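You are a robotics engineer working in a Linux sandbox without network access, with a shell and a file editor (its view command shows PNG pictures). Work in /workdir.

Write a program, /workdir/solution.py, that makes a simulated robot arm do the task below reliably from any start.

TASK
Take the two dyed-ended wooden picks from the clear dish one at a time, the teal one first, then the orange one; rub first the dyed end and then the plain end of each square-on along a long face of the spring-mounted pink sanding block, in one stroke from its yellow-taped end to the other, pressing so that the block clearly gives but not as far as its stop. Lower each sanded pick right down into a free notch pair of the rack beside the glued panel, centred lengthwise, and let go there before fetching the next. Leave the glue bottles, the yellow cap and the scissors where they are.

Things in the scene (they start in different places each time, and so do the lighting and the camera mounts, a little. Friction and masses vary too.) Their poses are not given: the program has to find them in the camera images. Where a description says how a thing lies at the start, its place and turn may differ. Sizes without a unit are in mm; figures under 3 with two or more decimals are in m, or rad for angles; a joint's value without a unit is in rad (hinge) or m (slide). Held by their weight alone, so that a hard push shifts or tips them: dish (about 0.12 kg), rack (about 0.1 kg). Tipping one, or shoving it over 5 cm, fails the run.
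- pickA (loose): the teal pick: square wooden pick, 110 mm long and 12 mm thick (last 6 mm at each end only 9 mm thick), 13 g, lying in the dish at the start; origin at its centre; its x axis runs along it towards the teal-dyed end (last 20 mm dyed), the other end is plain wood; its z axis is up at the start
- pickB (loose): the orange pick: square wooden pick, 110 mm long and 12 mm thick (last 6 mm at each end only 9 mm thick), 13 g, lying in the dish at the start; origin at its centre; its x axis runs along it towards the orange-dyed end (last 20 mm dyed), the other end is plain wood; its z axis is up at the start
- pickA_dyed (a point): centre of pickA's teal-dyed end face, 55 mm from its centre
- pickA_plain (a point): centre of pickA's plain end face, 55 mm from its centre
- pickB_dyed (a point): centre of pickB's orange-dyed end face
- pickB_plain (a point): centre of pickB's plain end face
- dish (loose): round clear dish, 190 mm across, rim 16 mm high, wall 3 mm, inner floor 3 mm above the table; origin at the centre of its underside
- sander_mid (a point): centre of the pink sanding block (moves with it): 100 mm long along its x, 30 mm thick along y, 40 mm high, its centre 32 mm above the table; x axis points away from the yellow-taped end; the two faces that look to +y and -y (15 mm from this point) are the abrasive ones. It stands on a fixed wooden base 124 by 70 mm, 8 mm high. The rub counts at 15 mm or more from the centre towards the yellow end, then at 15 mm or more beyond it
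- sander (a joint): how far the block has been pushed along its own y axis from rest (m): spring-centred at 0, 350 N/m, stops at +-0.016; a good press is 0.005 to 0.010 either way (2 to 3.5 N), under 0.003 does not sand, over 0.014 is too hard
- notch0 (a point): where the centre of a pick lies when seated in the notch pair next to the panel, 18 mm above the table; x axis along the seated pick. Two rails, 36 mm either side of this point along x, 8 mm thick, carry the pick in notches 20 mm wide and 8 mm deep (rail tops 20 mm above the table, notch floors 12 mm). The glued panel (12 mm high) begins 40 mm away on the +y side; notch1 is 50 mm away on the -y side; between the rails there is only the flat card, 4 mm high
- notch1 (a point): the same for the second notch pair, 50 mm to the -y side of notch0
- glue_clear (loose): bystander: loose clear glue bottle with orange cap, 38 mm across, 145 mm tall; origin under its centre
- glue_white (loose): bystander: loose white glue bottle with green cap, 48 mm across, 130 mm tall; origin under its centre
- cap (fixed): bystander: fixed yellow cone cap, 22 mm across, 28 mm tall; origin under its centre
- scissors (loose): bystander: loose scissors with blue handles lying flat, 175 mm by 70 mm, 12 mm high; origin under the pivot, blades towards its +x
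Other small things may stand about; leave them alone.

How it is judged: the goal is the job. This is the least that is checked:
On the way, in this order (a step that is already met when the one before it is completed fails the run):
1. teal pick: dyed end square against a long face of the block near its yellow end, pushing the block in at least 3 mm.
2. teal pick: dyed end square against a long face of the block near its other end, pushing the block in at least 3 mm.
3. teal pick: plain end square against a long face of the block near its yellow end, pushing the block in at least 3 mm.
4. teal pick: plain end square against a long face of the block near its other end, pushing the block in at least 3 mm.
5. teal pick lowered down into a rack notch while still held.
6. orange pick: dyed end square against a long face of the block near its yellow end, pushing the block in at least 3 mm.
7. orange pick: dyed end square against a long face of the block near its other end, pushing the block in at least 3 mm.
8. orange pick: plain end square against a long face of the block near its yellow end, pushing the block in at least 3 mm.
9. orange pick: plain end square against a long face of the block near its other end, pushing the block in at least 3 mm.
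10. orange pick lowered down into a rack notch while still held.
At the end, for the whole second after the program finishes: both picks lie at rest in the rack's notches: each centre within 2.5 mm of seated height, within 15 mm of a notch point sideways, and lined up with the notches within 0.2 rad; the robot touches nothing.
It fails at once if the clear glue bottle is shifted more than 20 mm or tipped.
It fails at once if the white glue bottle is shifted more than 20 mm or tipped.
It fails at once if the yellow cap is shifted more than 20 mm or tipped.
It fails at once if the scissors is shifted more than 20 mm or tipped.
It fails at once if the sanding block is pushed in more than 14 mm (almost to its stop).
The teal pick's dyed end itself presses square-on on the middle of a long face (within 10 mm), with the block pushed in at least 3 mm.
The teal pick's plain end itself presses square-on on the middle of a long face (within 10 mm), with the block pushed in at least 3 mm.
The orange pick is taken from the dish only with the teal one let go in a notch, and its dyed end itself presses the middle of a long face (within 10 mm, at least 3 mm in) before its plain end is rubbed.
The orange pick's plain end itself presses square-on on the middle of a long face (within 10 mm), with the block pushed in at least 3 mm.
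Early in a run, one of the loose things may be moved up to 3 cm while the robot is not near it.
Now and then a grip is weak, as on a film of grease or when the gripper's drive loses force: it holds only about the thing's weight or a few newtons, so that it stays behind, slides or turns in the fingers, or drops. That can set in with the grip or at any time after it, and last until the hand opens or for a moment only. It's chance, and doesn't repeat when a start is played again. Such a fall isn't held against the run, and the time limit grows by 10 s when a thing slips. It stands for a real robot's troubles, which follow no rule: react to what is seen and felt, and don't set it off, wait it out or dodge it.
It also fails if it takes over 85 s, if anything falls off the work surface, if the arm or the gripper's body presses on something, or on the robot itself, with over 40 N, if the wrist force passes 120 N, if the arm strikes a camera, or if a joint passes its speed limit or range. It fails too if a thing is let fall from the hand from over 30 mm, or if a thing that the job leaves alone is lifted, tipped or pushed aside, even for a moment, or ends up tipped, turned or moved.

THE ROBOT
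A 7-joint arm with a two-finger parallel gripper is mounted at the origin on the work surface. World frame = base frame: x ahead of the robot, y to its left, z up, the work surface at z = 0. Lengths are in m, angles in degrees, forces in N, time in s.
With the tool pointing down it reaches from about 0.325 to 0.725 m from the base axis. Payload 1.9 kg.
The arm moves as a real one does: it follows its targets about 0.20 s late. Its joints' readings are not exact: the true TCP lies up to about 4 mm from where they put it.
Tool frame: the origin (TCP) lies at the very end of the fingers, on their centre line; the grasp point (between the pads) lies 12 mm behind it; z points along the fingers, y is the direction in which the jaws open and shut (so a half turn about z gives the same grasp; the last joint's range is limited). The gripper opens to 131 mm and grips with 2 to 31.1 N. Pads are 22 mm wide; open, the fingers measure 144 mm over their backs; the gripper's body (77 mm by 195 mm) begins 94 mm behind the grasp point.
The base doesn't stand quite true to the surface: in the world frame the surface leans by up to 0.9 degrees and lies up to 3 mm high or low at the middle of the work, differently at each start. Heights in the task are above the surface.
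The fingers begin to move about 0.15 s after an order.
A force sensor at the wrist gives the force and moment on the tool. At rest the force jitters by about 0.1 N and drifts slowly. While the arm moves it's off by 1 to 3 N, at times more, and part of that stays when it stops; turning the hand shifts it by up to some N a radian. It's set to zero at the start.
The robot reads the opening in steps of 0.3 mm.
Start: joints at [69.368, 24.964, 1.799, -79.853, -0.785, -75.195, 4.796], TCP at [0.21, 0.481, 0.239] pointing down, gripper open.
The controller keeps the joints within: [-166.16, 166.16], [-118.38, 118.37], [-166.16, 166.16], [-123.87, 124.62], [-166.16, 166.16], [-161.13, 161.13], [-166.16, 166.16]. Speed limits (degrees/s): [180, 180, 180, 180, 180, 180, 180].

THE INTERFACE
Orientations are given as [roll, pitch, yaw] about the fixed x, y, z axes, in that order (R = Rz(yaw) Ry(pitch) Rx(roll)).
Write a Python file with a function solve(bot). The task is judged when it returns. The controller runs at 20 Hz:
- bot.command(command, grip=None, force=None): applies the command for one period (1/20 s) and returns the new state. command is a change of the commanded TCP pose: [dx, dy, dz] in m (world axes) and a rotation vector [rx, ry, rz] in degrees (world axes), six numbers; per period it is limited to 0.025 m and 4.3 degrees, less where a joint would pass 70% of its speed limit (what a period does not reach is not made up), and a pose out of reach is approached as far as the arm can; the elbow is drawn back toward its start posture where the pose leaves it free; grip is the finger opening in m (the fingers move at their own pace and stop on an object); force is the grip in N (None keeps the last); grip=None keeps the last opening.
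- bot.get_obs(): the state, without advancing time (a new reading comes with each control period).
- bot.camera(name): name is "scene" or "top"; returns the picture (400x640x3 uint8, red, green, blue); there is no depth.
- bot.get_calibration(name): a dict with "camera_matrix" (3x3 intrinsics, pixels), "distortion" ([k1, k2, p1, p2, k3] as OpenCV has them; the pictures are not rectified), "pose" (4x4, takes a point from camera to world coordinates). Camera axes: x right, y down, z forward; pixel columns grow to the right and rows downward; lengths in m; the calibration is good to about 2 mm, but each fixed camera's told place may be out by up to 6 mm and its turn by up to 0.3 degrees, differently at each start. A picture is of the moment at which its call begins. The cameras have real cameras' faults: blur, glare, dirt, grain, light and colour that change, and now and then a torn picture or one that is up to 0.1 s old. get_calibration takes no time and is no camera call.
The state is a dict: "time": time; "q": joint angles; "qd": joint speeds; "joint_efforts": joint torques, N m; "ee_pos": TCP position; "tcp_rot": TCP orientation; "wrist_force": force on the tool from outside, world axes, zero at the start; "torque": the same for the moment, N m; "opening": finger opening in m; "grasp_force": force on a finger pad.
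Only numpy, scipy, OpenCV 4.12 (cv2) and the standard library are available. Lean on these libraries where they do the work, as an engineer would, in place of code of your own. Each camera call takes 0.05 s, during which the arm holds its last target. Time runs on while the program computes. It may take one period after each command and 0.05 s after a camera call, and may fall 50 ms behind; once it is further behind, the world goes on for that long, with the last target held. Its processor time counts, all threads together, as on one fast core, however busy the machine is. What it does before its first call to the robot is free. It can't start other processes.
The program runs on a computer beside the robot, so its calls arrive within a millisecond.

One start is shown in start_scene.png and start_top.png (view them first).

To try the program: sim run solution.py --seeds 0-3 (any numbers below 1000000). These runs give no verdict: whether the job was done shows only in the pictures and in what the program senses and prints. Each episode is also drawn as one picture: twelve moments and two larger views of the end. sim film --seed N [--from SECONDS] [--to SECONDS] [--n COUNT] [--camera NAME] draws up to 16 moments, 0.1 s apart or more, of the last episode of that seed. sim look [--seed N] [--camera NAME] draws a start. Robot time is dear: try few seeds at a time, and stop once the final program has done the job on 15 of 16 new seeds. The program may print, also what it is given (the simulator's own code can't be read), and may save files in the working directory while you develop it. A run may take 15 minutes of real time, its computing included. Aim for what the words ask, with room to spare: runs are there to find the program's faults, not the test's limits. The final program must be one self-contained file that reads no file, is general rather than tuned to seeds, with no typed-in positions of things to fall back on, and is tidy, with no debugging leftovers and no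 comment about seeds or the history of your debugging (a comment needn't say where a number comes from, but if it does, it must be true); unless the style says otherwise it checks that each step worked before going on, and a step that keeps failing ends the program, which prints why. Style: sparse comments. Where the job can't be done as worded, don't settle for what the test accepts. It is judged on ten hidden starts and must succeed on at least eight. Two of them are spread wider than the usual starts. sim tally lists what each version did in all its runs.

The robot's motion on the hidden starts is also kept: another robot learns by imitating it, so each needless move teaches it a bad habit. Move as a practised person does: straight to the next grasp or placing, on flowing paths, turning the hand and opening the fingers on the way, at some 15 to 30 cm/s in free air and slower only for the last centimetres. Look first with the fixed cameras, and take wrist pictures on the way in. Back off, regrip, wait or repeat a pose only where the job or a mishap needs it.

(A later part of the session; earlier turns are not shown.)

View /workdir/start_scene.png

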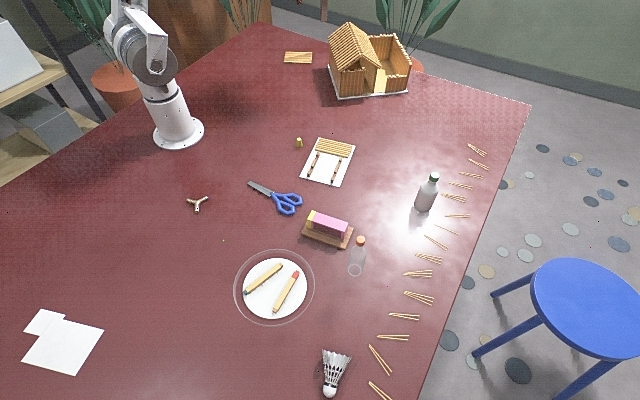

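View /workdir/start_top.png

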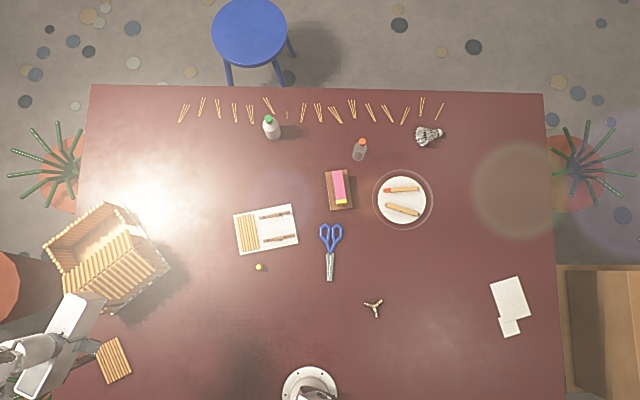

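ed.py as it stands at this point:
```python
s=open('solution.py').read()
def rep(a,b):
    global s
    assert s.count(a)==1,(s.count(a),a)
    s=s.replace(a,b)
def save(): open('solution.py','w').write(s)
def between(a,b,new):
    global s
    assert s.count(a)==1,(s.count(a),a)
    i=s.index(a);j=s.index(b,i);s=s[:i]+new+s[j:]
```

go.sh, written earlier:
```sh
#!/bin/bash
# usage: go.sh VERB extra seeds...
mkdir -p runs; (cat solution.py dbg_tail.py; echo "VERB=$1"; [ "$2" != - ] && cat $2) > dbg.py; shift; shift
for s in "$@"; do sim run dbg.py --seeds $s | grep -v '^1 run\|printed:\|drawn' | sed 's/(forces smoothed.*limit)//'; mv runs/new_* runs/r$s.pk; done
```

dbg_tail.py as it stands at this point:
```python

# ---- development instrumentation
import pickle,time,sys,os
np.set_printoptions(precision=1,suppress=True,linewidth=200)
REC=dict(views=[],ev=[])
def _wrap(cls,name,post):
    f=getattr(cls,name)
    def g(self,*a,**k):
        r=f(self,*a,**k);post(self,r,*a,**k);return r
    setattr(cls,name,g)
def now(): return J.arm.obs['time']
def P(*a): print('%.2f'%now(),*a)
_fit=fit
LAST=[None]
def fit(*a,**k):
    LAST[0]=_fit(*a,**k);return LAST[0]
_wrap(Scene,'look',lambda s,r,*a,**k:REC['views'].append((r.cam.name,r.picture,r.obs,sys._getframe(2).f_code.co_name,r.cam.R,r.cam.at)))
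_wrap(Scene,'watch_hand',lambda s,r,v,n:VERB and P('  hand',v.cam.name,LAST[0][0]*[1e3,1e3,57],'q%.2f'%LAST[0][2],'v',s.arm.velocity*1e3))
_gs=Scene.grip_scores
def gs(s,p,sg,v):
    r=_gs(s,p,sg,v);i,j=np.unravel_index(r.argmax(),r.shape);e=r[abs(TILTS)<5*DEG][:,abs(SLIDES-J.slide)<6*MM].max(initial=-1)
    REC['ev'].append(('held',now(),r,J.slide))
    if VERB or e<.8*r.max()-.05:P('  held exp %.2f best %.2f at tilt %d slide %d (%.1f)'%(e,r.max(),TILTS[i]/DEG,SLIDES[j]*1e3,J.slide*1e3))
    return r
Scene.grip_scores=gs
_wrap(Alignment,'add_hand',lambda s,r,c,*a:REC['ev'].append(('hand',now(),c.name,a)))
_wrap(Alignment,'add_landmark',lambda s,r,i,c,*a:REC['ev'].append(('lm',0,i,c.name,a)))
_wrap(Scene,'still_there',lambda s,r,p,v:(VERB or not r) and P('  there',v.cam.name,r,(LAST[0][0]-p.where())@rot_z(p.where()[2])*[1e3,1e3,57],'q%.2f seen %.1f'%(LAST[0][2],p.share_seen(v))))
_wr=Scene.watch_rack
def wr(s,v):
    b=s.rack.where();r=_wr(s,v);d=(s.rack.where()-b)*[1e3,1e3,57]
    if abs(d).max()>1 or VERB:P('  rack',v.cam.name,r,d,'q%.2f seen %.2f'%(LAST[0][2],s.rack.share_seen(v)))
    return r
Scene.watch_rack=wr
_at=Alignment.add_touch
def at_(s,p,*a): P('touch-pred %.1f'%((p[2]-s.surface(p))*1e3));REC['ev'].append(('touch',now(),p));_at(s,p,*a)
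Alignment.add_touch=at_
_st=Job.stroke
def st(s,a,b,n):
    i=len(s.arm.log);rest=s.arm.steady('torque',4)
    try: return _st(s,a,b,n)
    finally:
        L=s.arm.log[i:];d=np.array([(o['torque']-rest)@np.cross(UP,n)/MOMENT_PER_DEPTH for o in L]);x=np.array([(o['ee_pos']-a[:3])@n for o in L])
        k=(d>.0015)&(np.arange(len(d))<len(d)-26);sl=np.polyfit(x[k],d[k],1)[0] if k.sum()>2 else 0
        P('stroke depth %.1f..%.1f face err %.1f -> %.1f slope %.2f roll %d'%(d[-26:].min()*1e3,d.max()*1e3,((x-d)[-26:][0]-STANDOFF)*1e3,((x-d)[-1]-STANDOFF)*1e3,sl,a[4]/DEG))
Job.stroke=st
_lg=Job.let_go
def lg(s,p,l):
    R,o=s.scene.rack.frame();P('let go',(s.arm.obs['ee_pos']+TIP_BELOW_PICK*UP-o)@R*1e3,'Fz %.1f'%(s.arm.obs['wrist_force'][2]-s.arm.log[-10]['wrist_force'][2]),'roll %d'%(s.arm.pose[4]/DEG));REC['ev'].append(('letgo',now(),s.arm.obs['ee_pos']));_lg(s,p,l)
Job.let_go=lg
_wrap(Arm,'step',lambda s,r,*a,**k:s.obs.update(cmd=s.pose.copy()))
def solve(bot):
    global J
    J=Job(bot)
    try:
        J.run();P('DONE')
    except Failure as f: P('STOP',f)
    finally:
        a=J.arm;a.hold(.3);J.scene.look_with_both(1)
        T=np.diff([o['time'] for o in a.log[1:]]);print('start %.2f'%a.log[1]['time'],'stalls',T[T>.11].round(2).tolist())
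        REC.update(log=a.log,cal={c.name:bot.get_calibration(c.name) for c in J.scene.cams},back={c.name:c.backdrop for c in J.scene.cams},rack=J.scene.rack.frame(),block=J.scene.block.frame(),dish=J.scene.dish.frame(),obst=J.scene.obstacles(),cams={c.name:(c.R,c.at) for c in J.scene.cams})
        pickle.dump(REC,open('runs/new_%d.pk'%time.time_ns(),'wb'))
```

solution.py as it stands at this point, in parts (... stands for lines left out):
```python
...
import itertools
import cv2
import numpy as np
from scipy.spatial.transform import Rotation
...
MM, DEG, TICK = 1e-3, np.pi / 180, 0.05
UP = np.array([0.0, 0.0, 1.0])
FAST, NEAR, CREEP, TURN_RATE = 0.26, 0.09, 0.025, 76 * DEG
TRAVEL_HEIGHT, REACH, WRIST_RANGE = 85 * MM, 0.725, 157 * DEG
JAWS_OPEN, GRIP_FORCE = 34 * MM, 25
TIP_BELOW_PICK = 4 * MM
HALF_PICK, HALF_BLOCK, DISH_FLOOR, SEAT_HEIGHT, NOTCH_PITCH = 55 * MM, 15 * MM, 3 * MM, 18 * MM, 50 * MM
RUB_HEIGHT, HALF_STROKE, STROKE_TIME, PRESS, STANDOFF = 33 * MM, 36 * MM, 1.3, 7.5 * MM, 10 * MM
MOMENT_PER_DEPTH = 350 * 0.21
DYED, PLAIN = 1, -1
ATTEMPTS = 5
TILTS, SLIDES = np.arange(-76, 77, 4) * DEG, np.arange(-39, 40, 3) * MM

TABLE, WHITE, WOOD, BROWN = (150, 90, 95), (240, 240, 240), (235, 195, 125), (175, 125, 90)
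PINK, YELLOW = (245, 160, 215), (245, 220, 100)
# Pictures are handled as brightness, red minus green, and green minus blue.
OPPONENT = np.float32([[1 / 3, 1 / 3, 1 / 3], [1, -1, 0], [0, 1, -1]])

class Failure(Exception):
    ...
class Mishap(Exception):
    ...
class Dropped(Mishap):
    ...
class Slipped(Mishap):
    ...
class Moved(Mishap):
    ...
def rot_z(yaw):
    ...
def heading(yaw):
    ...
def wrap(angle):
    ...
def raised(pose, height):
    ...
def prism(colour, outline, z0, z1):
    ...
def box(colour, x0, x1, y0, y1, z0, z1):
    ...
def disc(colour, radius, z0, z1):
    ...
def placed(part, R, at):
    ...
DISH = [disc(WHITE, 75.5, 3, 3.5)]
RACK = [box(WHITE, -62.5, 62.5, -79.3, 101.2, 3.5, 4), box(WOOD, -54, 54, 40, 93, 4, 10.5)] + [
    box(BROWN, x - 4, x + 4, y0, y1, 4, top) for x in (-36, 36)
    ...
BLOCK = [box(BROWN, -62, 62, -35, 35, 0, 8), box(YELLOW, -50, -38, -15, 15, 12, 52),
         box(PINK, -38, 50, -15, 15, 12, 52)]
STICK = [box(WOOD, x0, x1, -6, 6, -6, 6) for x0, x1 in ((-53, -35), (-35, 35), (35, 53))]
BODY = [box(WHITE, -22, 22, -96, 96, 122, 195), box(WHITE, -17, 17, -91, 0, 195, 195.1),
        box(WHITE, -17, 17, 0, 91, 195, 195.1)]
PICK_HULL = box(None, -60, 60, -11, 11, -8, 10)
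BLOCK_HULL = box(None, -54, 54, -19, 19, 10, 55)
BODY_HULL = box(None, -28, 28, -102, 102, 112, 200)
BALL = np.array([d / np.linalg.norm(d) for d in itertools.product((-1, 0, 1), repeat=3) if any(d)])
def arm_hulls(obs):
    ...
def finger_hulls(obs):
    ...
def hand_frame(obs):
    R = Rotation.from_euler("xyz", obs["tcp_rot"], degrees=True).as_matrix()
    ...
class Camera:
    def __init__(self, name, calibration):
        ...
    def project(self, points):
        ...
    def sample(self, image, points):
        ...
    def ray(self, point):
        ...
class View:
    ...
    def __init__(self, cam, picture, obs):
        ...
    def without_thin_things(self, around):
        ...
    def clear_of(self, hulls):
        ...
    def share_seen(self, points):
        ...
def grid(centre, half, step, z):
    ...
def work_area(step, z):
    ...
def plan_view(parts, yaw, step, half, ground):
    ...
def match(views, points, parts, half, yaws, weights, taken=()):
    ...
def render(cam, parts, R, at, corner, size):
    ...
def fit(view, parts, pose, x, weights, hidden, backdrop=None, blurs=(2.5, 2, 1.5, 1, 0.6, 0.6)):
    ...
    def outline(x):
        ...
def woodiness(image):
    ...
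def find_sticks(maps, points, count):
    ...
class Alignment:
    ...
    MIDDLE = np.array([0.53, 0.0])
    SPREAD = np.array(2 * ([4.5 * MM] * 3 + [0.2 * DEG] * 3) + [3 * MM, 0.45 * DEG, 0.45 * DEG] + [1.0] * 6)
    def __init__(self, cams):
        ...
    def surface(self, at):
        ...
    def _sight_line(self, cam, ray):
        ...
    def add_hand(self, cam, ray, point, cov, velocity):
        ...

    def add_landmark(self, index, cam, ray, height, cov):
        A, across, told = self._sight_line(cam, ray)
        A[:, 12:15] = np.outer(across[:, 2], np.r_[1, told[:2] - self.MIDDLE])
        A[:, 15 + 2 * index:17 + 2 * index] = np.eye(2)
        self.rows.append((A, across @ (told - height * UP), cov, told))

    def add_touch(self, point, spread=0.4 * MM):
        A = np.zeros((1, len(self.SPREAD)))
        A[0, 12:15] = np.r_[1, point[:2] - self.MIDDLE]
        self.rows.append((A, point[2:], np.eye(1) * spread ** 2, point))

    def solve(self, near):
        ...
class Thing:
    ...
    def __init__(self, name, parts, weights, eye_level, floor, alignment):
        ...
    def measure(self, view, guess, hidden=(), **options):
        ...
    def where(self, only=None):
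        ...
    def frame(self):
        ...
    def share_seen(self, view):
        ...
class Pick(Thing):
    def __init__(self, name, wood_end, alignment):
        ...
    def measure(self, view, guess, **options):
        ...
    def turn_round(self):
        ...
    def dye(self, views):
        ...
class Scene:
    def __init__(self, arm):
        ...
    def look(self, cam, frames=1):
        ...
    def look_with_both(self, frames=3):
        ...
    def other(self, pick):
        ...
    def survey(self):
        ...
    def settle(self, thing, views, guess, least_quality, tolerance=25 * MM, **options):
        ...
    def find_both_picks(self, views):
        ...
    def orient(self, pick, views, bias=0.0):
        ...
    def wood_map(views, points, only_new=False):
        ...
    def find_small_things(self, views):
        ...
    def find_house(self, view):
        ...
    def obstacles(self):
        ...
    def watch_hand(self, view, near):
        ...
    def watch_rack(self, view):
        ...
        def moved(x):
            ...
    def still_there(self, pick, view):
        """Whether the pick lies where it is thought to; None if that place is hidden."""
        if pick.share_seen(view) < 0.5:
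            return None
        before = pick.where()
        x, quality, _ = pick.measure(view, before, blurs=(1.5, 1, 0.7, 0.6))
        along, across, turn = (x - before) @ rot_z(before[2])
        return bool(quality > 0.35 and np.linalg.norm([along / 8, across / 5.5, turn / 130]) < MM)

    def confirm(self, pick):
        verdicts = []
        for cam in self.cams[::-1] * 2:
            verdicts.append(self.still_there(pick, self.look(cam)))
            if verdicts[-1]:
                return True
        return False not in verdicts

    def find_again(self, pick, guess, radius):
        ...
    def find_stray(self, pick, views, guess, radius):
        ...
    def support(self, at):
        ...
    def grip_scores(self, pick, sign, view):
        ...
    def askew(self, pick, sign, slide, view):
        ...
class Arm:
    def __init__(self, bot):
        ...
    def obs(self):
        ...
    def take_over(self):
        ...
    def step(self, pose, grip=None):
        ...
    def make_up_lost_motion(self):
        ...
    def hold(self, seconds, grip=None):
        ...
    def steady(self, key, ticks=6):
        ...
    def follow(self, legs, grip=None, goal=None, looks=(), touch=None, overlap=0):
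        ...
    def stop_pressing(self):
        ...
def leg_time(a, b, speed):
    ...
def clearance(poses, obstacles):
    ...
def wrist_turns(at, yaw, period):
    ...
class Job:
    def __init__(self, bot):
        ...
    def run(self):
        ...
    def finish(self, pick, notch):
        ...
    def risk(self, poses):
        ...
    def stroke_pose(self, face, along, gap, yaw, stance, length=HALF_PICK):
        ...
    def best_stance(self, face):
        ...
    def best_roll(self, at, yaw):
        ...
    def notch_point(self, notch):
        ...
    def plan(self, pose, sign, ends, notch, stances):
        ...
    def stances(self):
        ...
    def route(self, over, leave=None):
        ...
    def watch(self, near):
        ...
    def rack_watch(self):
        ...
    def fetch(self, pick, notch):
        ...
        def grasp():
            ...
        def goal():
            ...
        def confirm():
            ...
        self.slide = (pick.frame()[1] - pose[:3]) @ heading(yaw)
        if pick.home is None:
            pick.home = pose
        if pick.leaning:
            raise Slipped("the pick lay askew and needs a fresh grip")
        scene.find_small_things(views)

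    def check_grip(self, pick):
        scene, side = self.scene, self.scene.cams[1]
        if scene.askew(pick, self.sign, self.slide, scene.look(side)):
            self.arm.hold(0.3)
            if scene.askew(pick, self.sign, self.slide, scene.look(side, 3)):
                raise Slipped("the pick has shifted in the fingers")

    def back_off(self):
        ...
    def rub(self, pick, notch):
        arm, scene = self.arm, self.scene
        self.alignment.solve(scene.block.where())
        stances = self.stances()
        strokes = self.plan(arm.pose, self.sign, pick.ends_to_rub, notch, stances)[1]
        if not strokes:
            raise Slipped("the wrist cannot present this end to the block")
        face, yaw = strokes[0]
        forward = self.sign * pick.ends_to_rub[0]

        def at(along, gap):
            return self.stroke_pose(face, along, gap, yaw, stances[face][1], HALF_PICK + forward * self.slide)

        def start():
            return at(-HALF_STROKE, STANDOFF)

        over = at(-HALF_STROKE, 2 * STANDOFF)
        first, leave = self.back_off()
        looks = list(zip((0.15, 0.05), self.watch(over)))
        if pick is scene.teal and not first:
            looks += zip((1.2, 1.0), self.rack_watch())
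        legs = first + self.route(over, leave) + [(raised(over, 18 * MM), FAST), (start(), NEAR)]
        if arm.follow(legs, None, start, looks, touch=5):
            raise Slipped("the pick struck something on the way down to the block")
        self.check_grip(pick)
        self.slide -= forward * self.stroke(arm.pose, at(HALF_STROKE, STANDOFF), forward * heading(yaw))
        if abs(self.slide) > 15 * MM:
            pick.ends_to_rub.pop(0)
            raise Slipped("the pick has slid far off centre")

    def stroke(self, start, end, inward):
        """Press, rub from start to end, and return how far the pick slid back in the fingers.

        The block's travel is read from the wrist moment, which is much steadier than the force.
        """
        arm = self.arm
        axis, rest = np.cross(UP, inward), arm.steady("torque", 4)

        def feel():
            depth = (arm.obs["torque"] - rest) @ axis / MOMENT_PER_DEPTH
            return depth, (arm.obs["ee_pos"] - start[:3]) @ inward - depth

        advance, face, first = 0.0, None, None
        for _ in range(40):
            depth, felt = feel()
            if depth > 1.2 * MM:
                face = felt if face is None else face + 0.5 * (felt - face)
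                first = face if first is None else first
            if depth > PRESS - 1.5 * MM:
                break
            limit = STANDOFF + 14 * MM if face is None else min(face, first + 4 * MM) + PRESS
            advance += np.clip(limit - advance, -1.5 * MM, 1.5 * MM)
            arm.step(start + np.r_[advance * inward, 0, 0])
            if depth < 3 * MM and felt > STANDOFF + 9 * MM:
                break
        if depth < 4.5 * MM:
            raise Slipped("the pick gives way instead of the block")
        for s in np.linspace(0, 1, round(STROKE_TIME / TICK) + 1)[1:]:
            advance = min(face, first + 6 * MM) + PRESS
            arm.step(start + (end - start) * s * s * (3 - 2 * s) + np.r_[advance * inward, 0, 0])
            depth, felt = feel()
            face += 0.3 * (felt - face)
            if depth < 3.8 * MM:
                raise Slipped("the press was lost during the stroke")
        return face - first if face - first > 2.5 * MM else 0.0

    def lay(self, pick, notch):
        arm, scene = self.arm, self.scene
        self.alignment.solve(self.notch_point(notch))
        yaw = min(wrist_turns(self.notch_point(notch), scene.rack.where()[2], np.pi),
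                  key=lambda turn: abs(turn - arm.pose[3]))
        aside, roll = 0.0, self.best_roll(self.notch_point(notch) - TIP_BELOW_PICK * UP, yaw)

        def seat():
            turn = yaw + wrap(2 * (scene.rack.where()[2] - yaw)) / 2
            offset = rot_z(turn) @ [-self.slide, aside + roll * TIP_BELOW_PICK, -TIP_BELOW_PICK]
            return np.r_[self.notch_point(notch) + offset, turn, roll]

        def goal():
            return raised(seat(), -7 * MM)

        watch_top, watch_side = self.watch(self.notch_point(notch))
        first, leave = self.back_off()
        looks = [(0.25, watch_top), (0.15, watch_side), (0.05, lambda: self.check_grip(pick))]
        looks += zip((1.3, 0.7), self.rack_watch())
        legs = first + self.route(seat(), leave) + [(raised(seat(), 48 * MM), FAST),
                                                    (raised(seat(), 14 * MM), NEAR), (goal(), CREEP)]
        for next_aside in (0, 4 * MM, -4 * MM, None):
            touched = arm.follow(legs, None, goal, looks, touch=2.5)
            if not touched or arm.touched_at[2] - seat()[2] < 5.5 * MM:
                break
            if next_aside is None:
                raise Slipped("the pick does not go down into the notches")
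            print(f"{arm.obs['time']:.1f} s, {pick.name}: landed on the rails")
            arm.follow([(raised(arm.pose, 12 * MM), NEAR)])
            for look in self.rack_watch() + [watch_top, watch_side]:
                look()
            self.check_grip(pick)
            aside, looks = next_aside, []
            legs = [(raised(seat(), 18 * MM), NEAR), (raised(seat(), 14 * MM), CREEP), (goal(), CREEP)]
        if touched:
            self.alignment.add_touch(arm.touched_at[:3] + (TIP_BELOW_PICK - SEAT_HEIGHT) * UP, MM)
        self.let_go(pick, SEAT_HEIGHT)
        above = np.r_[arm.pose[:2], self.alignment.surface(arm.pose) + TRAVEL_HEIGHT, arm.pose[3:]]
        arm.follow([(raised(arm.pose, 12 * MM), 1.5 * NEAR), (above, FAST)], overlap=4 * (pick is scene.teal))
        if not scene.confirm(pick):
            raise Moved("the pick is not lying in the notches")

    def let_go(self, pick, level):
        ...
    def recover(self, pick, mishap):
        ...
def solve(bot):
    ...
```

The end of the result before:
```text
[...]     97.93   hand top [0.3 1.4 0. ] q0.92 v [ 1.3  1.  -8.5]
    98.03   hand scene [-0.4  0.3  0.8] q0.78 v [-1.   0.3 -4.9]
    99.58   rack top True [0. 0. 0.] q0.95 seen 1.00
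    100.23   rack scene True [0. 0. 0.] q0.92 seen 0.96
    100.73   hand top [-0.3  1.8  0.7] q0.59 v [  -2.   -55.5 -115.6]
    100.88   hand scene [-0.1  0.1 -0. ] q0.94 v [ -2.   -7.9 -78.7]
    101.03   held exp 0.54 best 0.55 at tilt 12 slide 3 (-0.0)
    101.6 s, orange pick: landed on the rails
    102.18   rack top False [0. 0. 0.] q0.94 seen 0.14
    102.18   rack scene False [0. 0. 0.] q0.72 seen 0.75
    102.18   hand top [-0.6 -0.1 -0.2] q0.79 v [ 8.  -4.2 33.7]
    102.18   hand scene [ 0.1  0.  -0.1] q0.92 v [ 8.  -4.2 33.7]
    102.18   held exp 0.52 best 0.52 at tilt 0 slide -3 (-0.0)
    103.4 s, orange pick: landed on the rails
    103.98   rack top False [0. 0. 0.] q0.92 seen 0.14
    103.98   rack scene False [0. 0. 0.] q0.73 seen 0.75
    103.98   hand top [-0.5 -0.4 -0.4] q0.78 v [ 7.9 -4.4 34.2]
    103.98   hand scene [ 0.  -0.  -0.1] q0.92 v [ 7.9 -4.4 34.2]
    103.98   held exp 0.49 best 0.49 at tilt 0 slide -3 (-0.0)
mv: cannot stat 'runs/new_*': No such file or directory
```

```bash
cd /workdir; python3 - <<'E'
from ed import *
rep('''    def add_touch(self, point, spread=0.4 * MM):''','''    def add_touch(self, point):''')
rep("np.eye(1) * spread ** 2","np.eye(1) * (0.4 * MM) ** 2")
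between("        def start():\n","    def lay(",'''        over = at(-HALF_STROKE, 2 * STANDOFF)
        first, leave = self.back_off()
        looks = [(-0.25, self.watch(over)[0])]
        if pick is scene.teal and not first:
            looks += zip((1.2, 1.0), self.rack_watch())
        legs = first + self.route(over, leave) + [(raised(over, 18 * MM), FAST), (at(-HALF_STROKE, STANDOFF), NEAR)]
        if arm.follow(legs, looks=looks, touch=5):
            raise Slipped("the pick struck something on the way down to the block")
        view = scene.look(scene.cams[1])
        scene.watch_hand(view, over)
        self.check_grip(pick, view)
        self.stroke(at(-HALF_STROKE, STANDOFF), at(HALF_STROKE, STANDOFF), forward * heading(yaw))

    def stroke(self, start, end, inward):
        """Press the block in and rub from start to end.

        Its travel is read from the wrist moment, which is much steadier than the force.
        A face that seems to recede means that the pick is sliding in the fingers.
        """
        arm = self.arm
        axis, rest = np.cross(UP, inward), arm.steady("torque", 4)

        def move(pose, advance):
            arm.step(pose + np.r_[advance * inward, 0, 0])
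            depth = (arm.obs["torque"] - rest) @ axis / MOMENT_PER_DEPTH
            return depth, (arm.obs["ee_pos"] - start[:3]) @ inward - depth

        advance, face, first = (arm.pose - start)[:3] @ inward, 2 * STANDOFF, None
        for _ in range(50):
            advance += np.clip(face + PRESS - advance, -1.5 * MM, 1.5 * MM)
            depth, felt = move(start, advance)
            if depth > 1.2 * MM:
                face = felt if first is None else (face + felt) / 2
                first = face if first is None else first
            if depth > PRESS - 1.5 * MM or felt > (2 * STANDOFF if first is None else first + SLIDE_LIMIT):
                break
        if depth < 5 * MM:
            raise Slipped("the pick gives way instead of the block")
        for s in np.linspace(0, 1, round(STROKE_TIME / TICK) + 1)[1:]:
            depth, felt = move(start + (end - start) * s * s * (3 - 2 * s), face + PRESS)
            face += 0.3 * (felt - face)
            if depth < 4 * MM or face > first + SLIDE_LIMIT + s * 2 * MM:
                raise Slipped("the press was lost during the stroke")

''')
rep("ATTEMPTS = 5\n","SLIDE_LIMIT = 3.5 * MM\nATTEMPTS = 5\n")
rep('''    def check_grip(self, pick):
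        scene, side = self.scene, self.scene.cams[1]
        if scene.askew(pick, self.sign, self.slide, scene.look(side)):''','''    def check_grip(self, pick, view=None):
        scene, side = self.scene, self.scene.cams[1]
        if scene.askew(pick, self.sign, self.slide, view or scene.look(side)):''')
rep("return raised(seat(), -7 * MM)","return raised(seat(), -6 * MM)")
between("        for next_aside in","        self.let_go(pick, SEAT",'''        landings = {}
        while arm.follow(legs, None, goal, looks, touch=2.5):
            height = arm.touched_at[2] - seat()[2]
            if height < -3.5 * MM:
                arm.follow([(raised(arm.pose, 2 * MM), CREEP)])
            if height < 5.5 * MM or height < max(landings.values(), default=0) - 5 * MM:
                break
            print(f"{arm.obs['time']:.1f} s, {pick.name}: landed on the rails")
            landings[aside] = height
            if len(landings) == 3 and np.ptp(list(landings.values())) < 5 * MM or len(landings) > 3:
                raise Slipped("the pick does not go down into the notches")
            arm.follow([(raised(arm.pose, 12 * MM), NEAR)])
            for look in self.rack_watch() + [watch_top, watch_side]:
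                look()
            self.check_grip(pick)
            aside, looks = offsets.pop(0), []
            legs = [(raised(seat(), 18 * MM), NEAR), (raised(seat(), 14 * MM), CREEP), (goal(), CREEP)]
''')
between("        landings = {}\n","        self.let_go(pick, SEAT",'''        highest, offsets = 0, [0, 5.5 * MM, -5.5 * MM, 0]
        while arm.follow(legs, None, goal, looks, touch=2.5):
            height = arm.touched_at[2] - seat()[2]
            if height < -3.5 * MM:
                arm.follow([(raised(arm.pose, 2 * MM), CREEP)])
            if height < max(5.5 * MM, highest - 5 * MM):
                break
            if not offsets:
                raise Slipped("the pick does not go down into the notches")
            print(f"{arm.obs['time']:.1f} s, {pick.name}: landed on the rails")
            arm.follow([(raised(arm.pose, 12 * MM), NEAR)])
            for look in self.rack_watch() + [watch_top, watch_side]:
                look()
            self.check_grip(pick)
            highest, aside, looks = max(highest, height), offsets.pop(0), []
            legs = [(raised(seat(), height + 10 * MM), NEAR), (goal(), CREEP)]
''')
rep("overlap=4 * (pick","overlap=2 * (pick")
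rep("if pick.share_seen(view) < 0.5:","if pick.share_seen(view) < 0.4:")
rep('''            if verdicts[-1]:
                return True
        return False not in verdicts''','''            if verdicts[-1] or verdicts == [None, None]:
                return True
        return False''')
save()
s=open('dbg_tail.py').read()
s=s.replace("a=J.arm;a.hold(.3);J.scene.look_with_both(1)","a=J.arm\n        try: a.hold(.3);J.scene.look_with_both(1)\n        except BaseException: pass")
s=s.replace("def solve(bot):\n","_step=Arm.step\ndef step(s,*a,**k):\n    if s.obs['time']>80: raise Failure('debug time cap')\n    _step(s,*a,**k)\nArm.step=step\ndef solve(bot):\n")
open('dbg_tail.py','w').write(s)
E
./go.sh 0 - 9 0 5 6 7 10 16 17
```

```text
seed 9: ran (44.67 s, 0.92 s of it while the program computed)
  peaks : {'wrist_N': 14.79, 'joint_speed': 0.6}
    4.21 touch-pred 0.2
    5.61   rack top True [18.6  7.4 -0.2] q0.95 seen 1.00
    9.81 stroke depth 6.7..8.3 face err 4.5 -> 4.6 slope 0.92 roll 0
    14.11 stroke depth 6.2..7.0 face err -3.2 -> -3.3 slope 1.02 roll 0
    17.11 let go [ 2.4 -1.4 22.1] Fz 9.0 roll 0
    19.76   there scene False [-1.   9.2  0.3] q0.80 seen 0.9
    19.76   there top None [-1.   9.2  0.3] q0.80 seen 0.0
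    19.76   there scene False [-3.1 10.1  1. ] q0.84 seen 0.7
    19.76   there top None [-3.1 10.1  1. ] q0.84 seen 0.1
    19.8 s, orange pick: the pick is no longer where it was seen
    27.32   held exp 0.05 best 0.13 at tilt 24 slide 3 (0.3)
    29.52 stroke depth 6.3..7.8 face err -1.4 -> -1.6 slope 1.06 roll 0
    31.42   held exp 0.11 best 0.29 at tilt -24 slide -36 (0.3)
    33.77 stroke depth 6.4..7.5 face err 0.8 -> 0.9 slope 0.94 roll 0
    36.3 s, orange pick: landed on the rails
    38.1 s, orange pick: landed on the rails
    39.6 s, orange pick: landed on the rails
    41.82 let go [  0.1 -56.   25. ] Fz 3.6 roll 0
    42.87   there scene None [ 383.9 -392.4 -190.7] q0.93 seen 0.4
    42.87   there top None [ 383.9 -392.4 -190.7] q0.93 seen 0.1
    42.87 DONE
    start 1.06 stalls [0.35, 0.51, 0.3, 0.3, 0.3, 0.15]
seed 0: ran (39.53 s, 0.97 s of it while the program computed)
  peaks : {'wrist_N': 12.69, 'joint_speed': 0.33}
    4.78 touch-pred 4.1
    5.97   rack top True [  1.7 -14.   -0.2] q0.96 seen 1.00
    6.22   rack scene True [ 3.5 -5.6  0.5] q0.93 seen 1.00
    10.62 stroke depth 6.0..7.3 face err 4.7 -> 5.8 slope 0.53 roll 14
    14.47 stroke depth 6.6..7.9 face err -6.7 -> -5.8 slope 0.87 roll -14
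    18.77 let go [ 2.  -2.6 19.1] Fz 6.0 roll 0
    19.77   there scene None [ 344.2 -483.9 -195.6] q0.84 seen 0.3
    19.77   there top None [ 344.2 -483.9 -195.6] q0.84 seen 0.1
    28.07 stroke depth 6.3..7.5 face err 2.8 -> 1.6 slope 0.82 roll 14
    32.02 stroke depth 6.7..7.8 face err -3.0 -> -2.0 slope 0.91 roll -14
    36.62 let go [  0.8 -50.9  17.3] Fz 3.6 roll 0
    37.72 DONE
    start 1.12 stalls [0.19, 0.15]
seed 5: ran (37.72 s, 0.92 s of it while the program computed)
  peaks : {'wrist_N': 11.69, 'joint_speed': 0.23}
    3.70   there scene False [ 2.  -0.9  2.3] q0.32 seen 1.0
    5.35 touch-pred 0.0
    6.10   rack top True [-24.9  11.9  -0.1] q0.94 seen 0.97
    10.25 stroke depth 6.5..7.8 face err 3.9 -> 3.5 slope 0.91 roll 0
    14.20 stroke depth 6.4..7.6 face err -4.7 -> -4.0 slope 1.05 roll 0
    18.50 let go [ 1.2  0.5 20. ] Fz 2.2 roll 0
    27.10 stroke depth 6.2..7.4 face err -3.3 -> -2.7 slope 1.04 roll 0
    31.30 stroke depth 6.5..7.7 face err 3.0 -> 2.9 slope 1.04 roll 0
    34.80 let go [  1.9 -49.7  20.6] Fz 5.9 roll 0
    35.90 DONE
    start 1.10 stalls [0.15, 0.15]
seed 6: ran (42.63 s, 0.88 s of it while the program computed)
  peaks : {'wrist_N': 8.99, 'joint_speed': 0.41}
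    5.46 touch-pred 3.0
    6.11   rack top True [23.7 -2.7  0.2] q0.96 seen 1.00
    10.01 stroke depth 7.0..9.1 face err 0.3 -> 0.6 slope 0.89 roll 0
    15.46 stroke depth 7.0..9.0 face err -5.3 -> -5.5 slope 0.94 roll 0
    19.06   held exp 0.12 best 0.27 at tilt -20 slide -36 (1.3)
    19.81 let go [ 2.9 -0.9 22.7] Fz 3.7 roll 0
    29.66 stroke depth 6.6..9.7 face err -8.2 -> -8.4 slope 0.86 roll 0
    35.51 stroke depth 7.3..9.1 face err 4.9 -> 4.9 slope 0.90 roll 0
    39.71 let go [  0.8 -51.1  23.3] Fz 4.3 roll 0
    40.76   there scene False [ 7.4 -3.7 -1.3] q0.78 seen 1.0
    40.76 DONE
    start 1.11 stalls [0.15]
seed 7: ran (49.5 s, 1.0 s of it while the program computed)
  peaks : {'wrist_N': 9.32, 'joint_speed': 0.39}
    5.52 touch-pred 1.5
    7.37   rack top True [-13.7  -6.5  -0. ] q0.96 seen 1.00
    11.47 stroke depth 6.4..7.4 face err 3.0 -> 4.2 slope 1.00 roll 0
    17.12 stroke depth 6.4..7.2 face err -4.1 -> -3.2 slope 1.04 roll 0
    21.37 let go [ 1.1 -1.5 16.3] Fz 3.3 roll 0
    22.37   there scene None [ 398.1 -453.7  157.4] q0.91 seen 0.2
    22.37   there top None [ 398.1 -453.7  157.4] q0.91 seen 0.0
    23.52   there scene None [-98.2 627.1 -77.8] q0.91 seen 0.1
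    23.52   there top None [-98.2 627.1 -77.8] q0.91 seen 0.0
    25.5 s, orange pick: the pick has left the fingers
    36.17 stroke depth 6.7..7.8 face err -3.4 -> -2.2 slope 1.05 roll 0
    42.02 stroke depth 6.5..7.7 face err 2.2 -> 3.3 slope 1.01 roll 0
    46.52 let go [  1.4 -51.3  17.4] Fz 0.8 roll 0
    47.62   there scene None [ 397.2 -504.2 -200.4] q0.95 seen 0.2
    47.62   there top None [ 397.2 -504.2 -200.4] q0.95 seen 0.0
    47.62 DONE
    start 1.07 stalls [0.15, 0.15, 0.15, 0.51, 0.15]
seed 10: ran (38.38 s, 0.93 s of it while the program computed)
  peaks : {'wrist_N': 13.53, 'joint_speed': 0.32}
    4.91 touch-pred 4.9
    6.31   rack top True [  5.4 -19.1  -0.1] q0.95 seen 1.00
    6.56   rack scene True [ 3.5 -2.4  0.3] q0.94 seen 1.00
    10.43 stroke depth 6.5..8.4 face err 0.1 -> -1.3 slope 0.95 roll 0
    14.68 stroke depth 6.1..7.6 face err -0.8 -> 0.2 slope 0.98 roll 0
    18.58 let go [ 1.5 -1.8 19.6] Fz 2.7 roll 0
    19.58   there scene None [ 368.4 -500.5 -202.5] q0.92 seen 0.2
    19.58   there top None [ 368.4 -500.5 -202.5] q0.92 seen 0.0
    20.73   there scene None [ 283.3 -432.4 -229.5] q0.92 seen 0.2
    20.73   there top None [ 283.3 -432.4 -229.5] q0.92 seen 0.0
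    27.23 stroke depth 6.1..8.6 face err 1.0 -> -0.7 slope 0.93 roll 0
    31.43 stroke depth 6.3..7.2 face err -1.5 -> -0.1 slope 0.97 roll 0
    35.48 let go [  0.4 -51.8  20.2] Fz 3.0 roll 0
    36.58   there scene None [ 367.  -550.4 -202.1] q0.92 seen 0.2
    36.58   there top None [ 367.  -550.4 -202.1] q0.92 seen 0.1
    36.58 DONE
    start 1.16 stalls [0.17, 0.15, 0.15, 0.15]
seed 16: ran (49.3 s, 0.95 s of it while the program computed)
  peaks : {'wrist_N': 9.6, 'joint_speed': 0.47}
    5.54 touch-pred 4.1
    7.74   rack top True [ -7.3 -17.2  -0. ] q0.97 seen 0.97
    12.09 stroke depth 6.5..8.4 face err 1.2 -> -0.1 slope 0.87 roll -7
    17.74 stroke depth 6.5..8.3 face err -4.0 -> -5.5 slope 0.95 roll 7
    21.44 let go [ 0.5 -1.2 17.6] Fz 4.3 roll 0
    24.6 s, orange pick: the fingers met something above the pick
    36.73 stroke depth 6.2..7.6 face err -3.4 -> -4.4 slope 1.03 roll -7
    42.58 stroke depth 5.8..7.6 face err 0.6 -> -0.7 slope 0.93 roll 7
    46.38 let go [  1.5 -50.7  18.7] Fz 4.3 roll 0
    47.48 DONE
    start 1.04 stalls [0.15, 0.49]
seed 17: ran (38.76 s, 0.91 s of it while the program computed)
  peaks : {'wrist_N': 10.0, 'joint_speed': 0.53}
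    4.40 touch-pred 4.2
    6.50   rack top True [  0.6 -17.2  -0.4] q0.93 seen 1.00
    10.20 stroke depth 7.0..8.2 face err -4.4 -> -4.1 slope 0.98 roll 0
    14.80 stroke depth 6.1..7.1 face err 3.4 -> 2.9 slope 0.88 roll 0
    18.10 let go [-0.2 -2.  21.5] Fz 2.3 roll 0
    19.05   there scene None [ 571.7 -241.9 -185.7] q0.97 seen 0.2
    19.05   there top None [ 571.7 -241.9 -185.7] q0.97 seen 0.0
    27.90 stroke depth 6.6..8.2 face err -6.4 -> -6.2 slope 1.08 roll 0
    32.60 stroke depth 6.2..7.1 face err 6.0 -> 5.4 slope 0.85 roll 0
    35.85 let go [  2.1 -52.2  20.5] Fz 4.0 roll 0
    36.90   there scene None [ 571.9 -291.7 -186.2] q0.95 seen 0.2
    36.90   there top None [ 571.9 -291.7 -186.2] q0.95 seen 0.0
    36.90 DONE
    start 1.15 stalls [0.15, 0.15]
```

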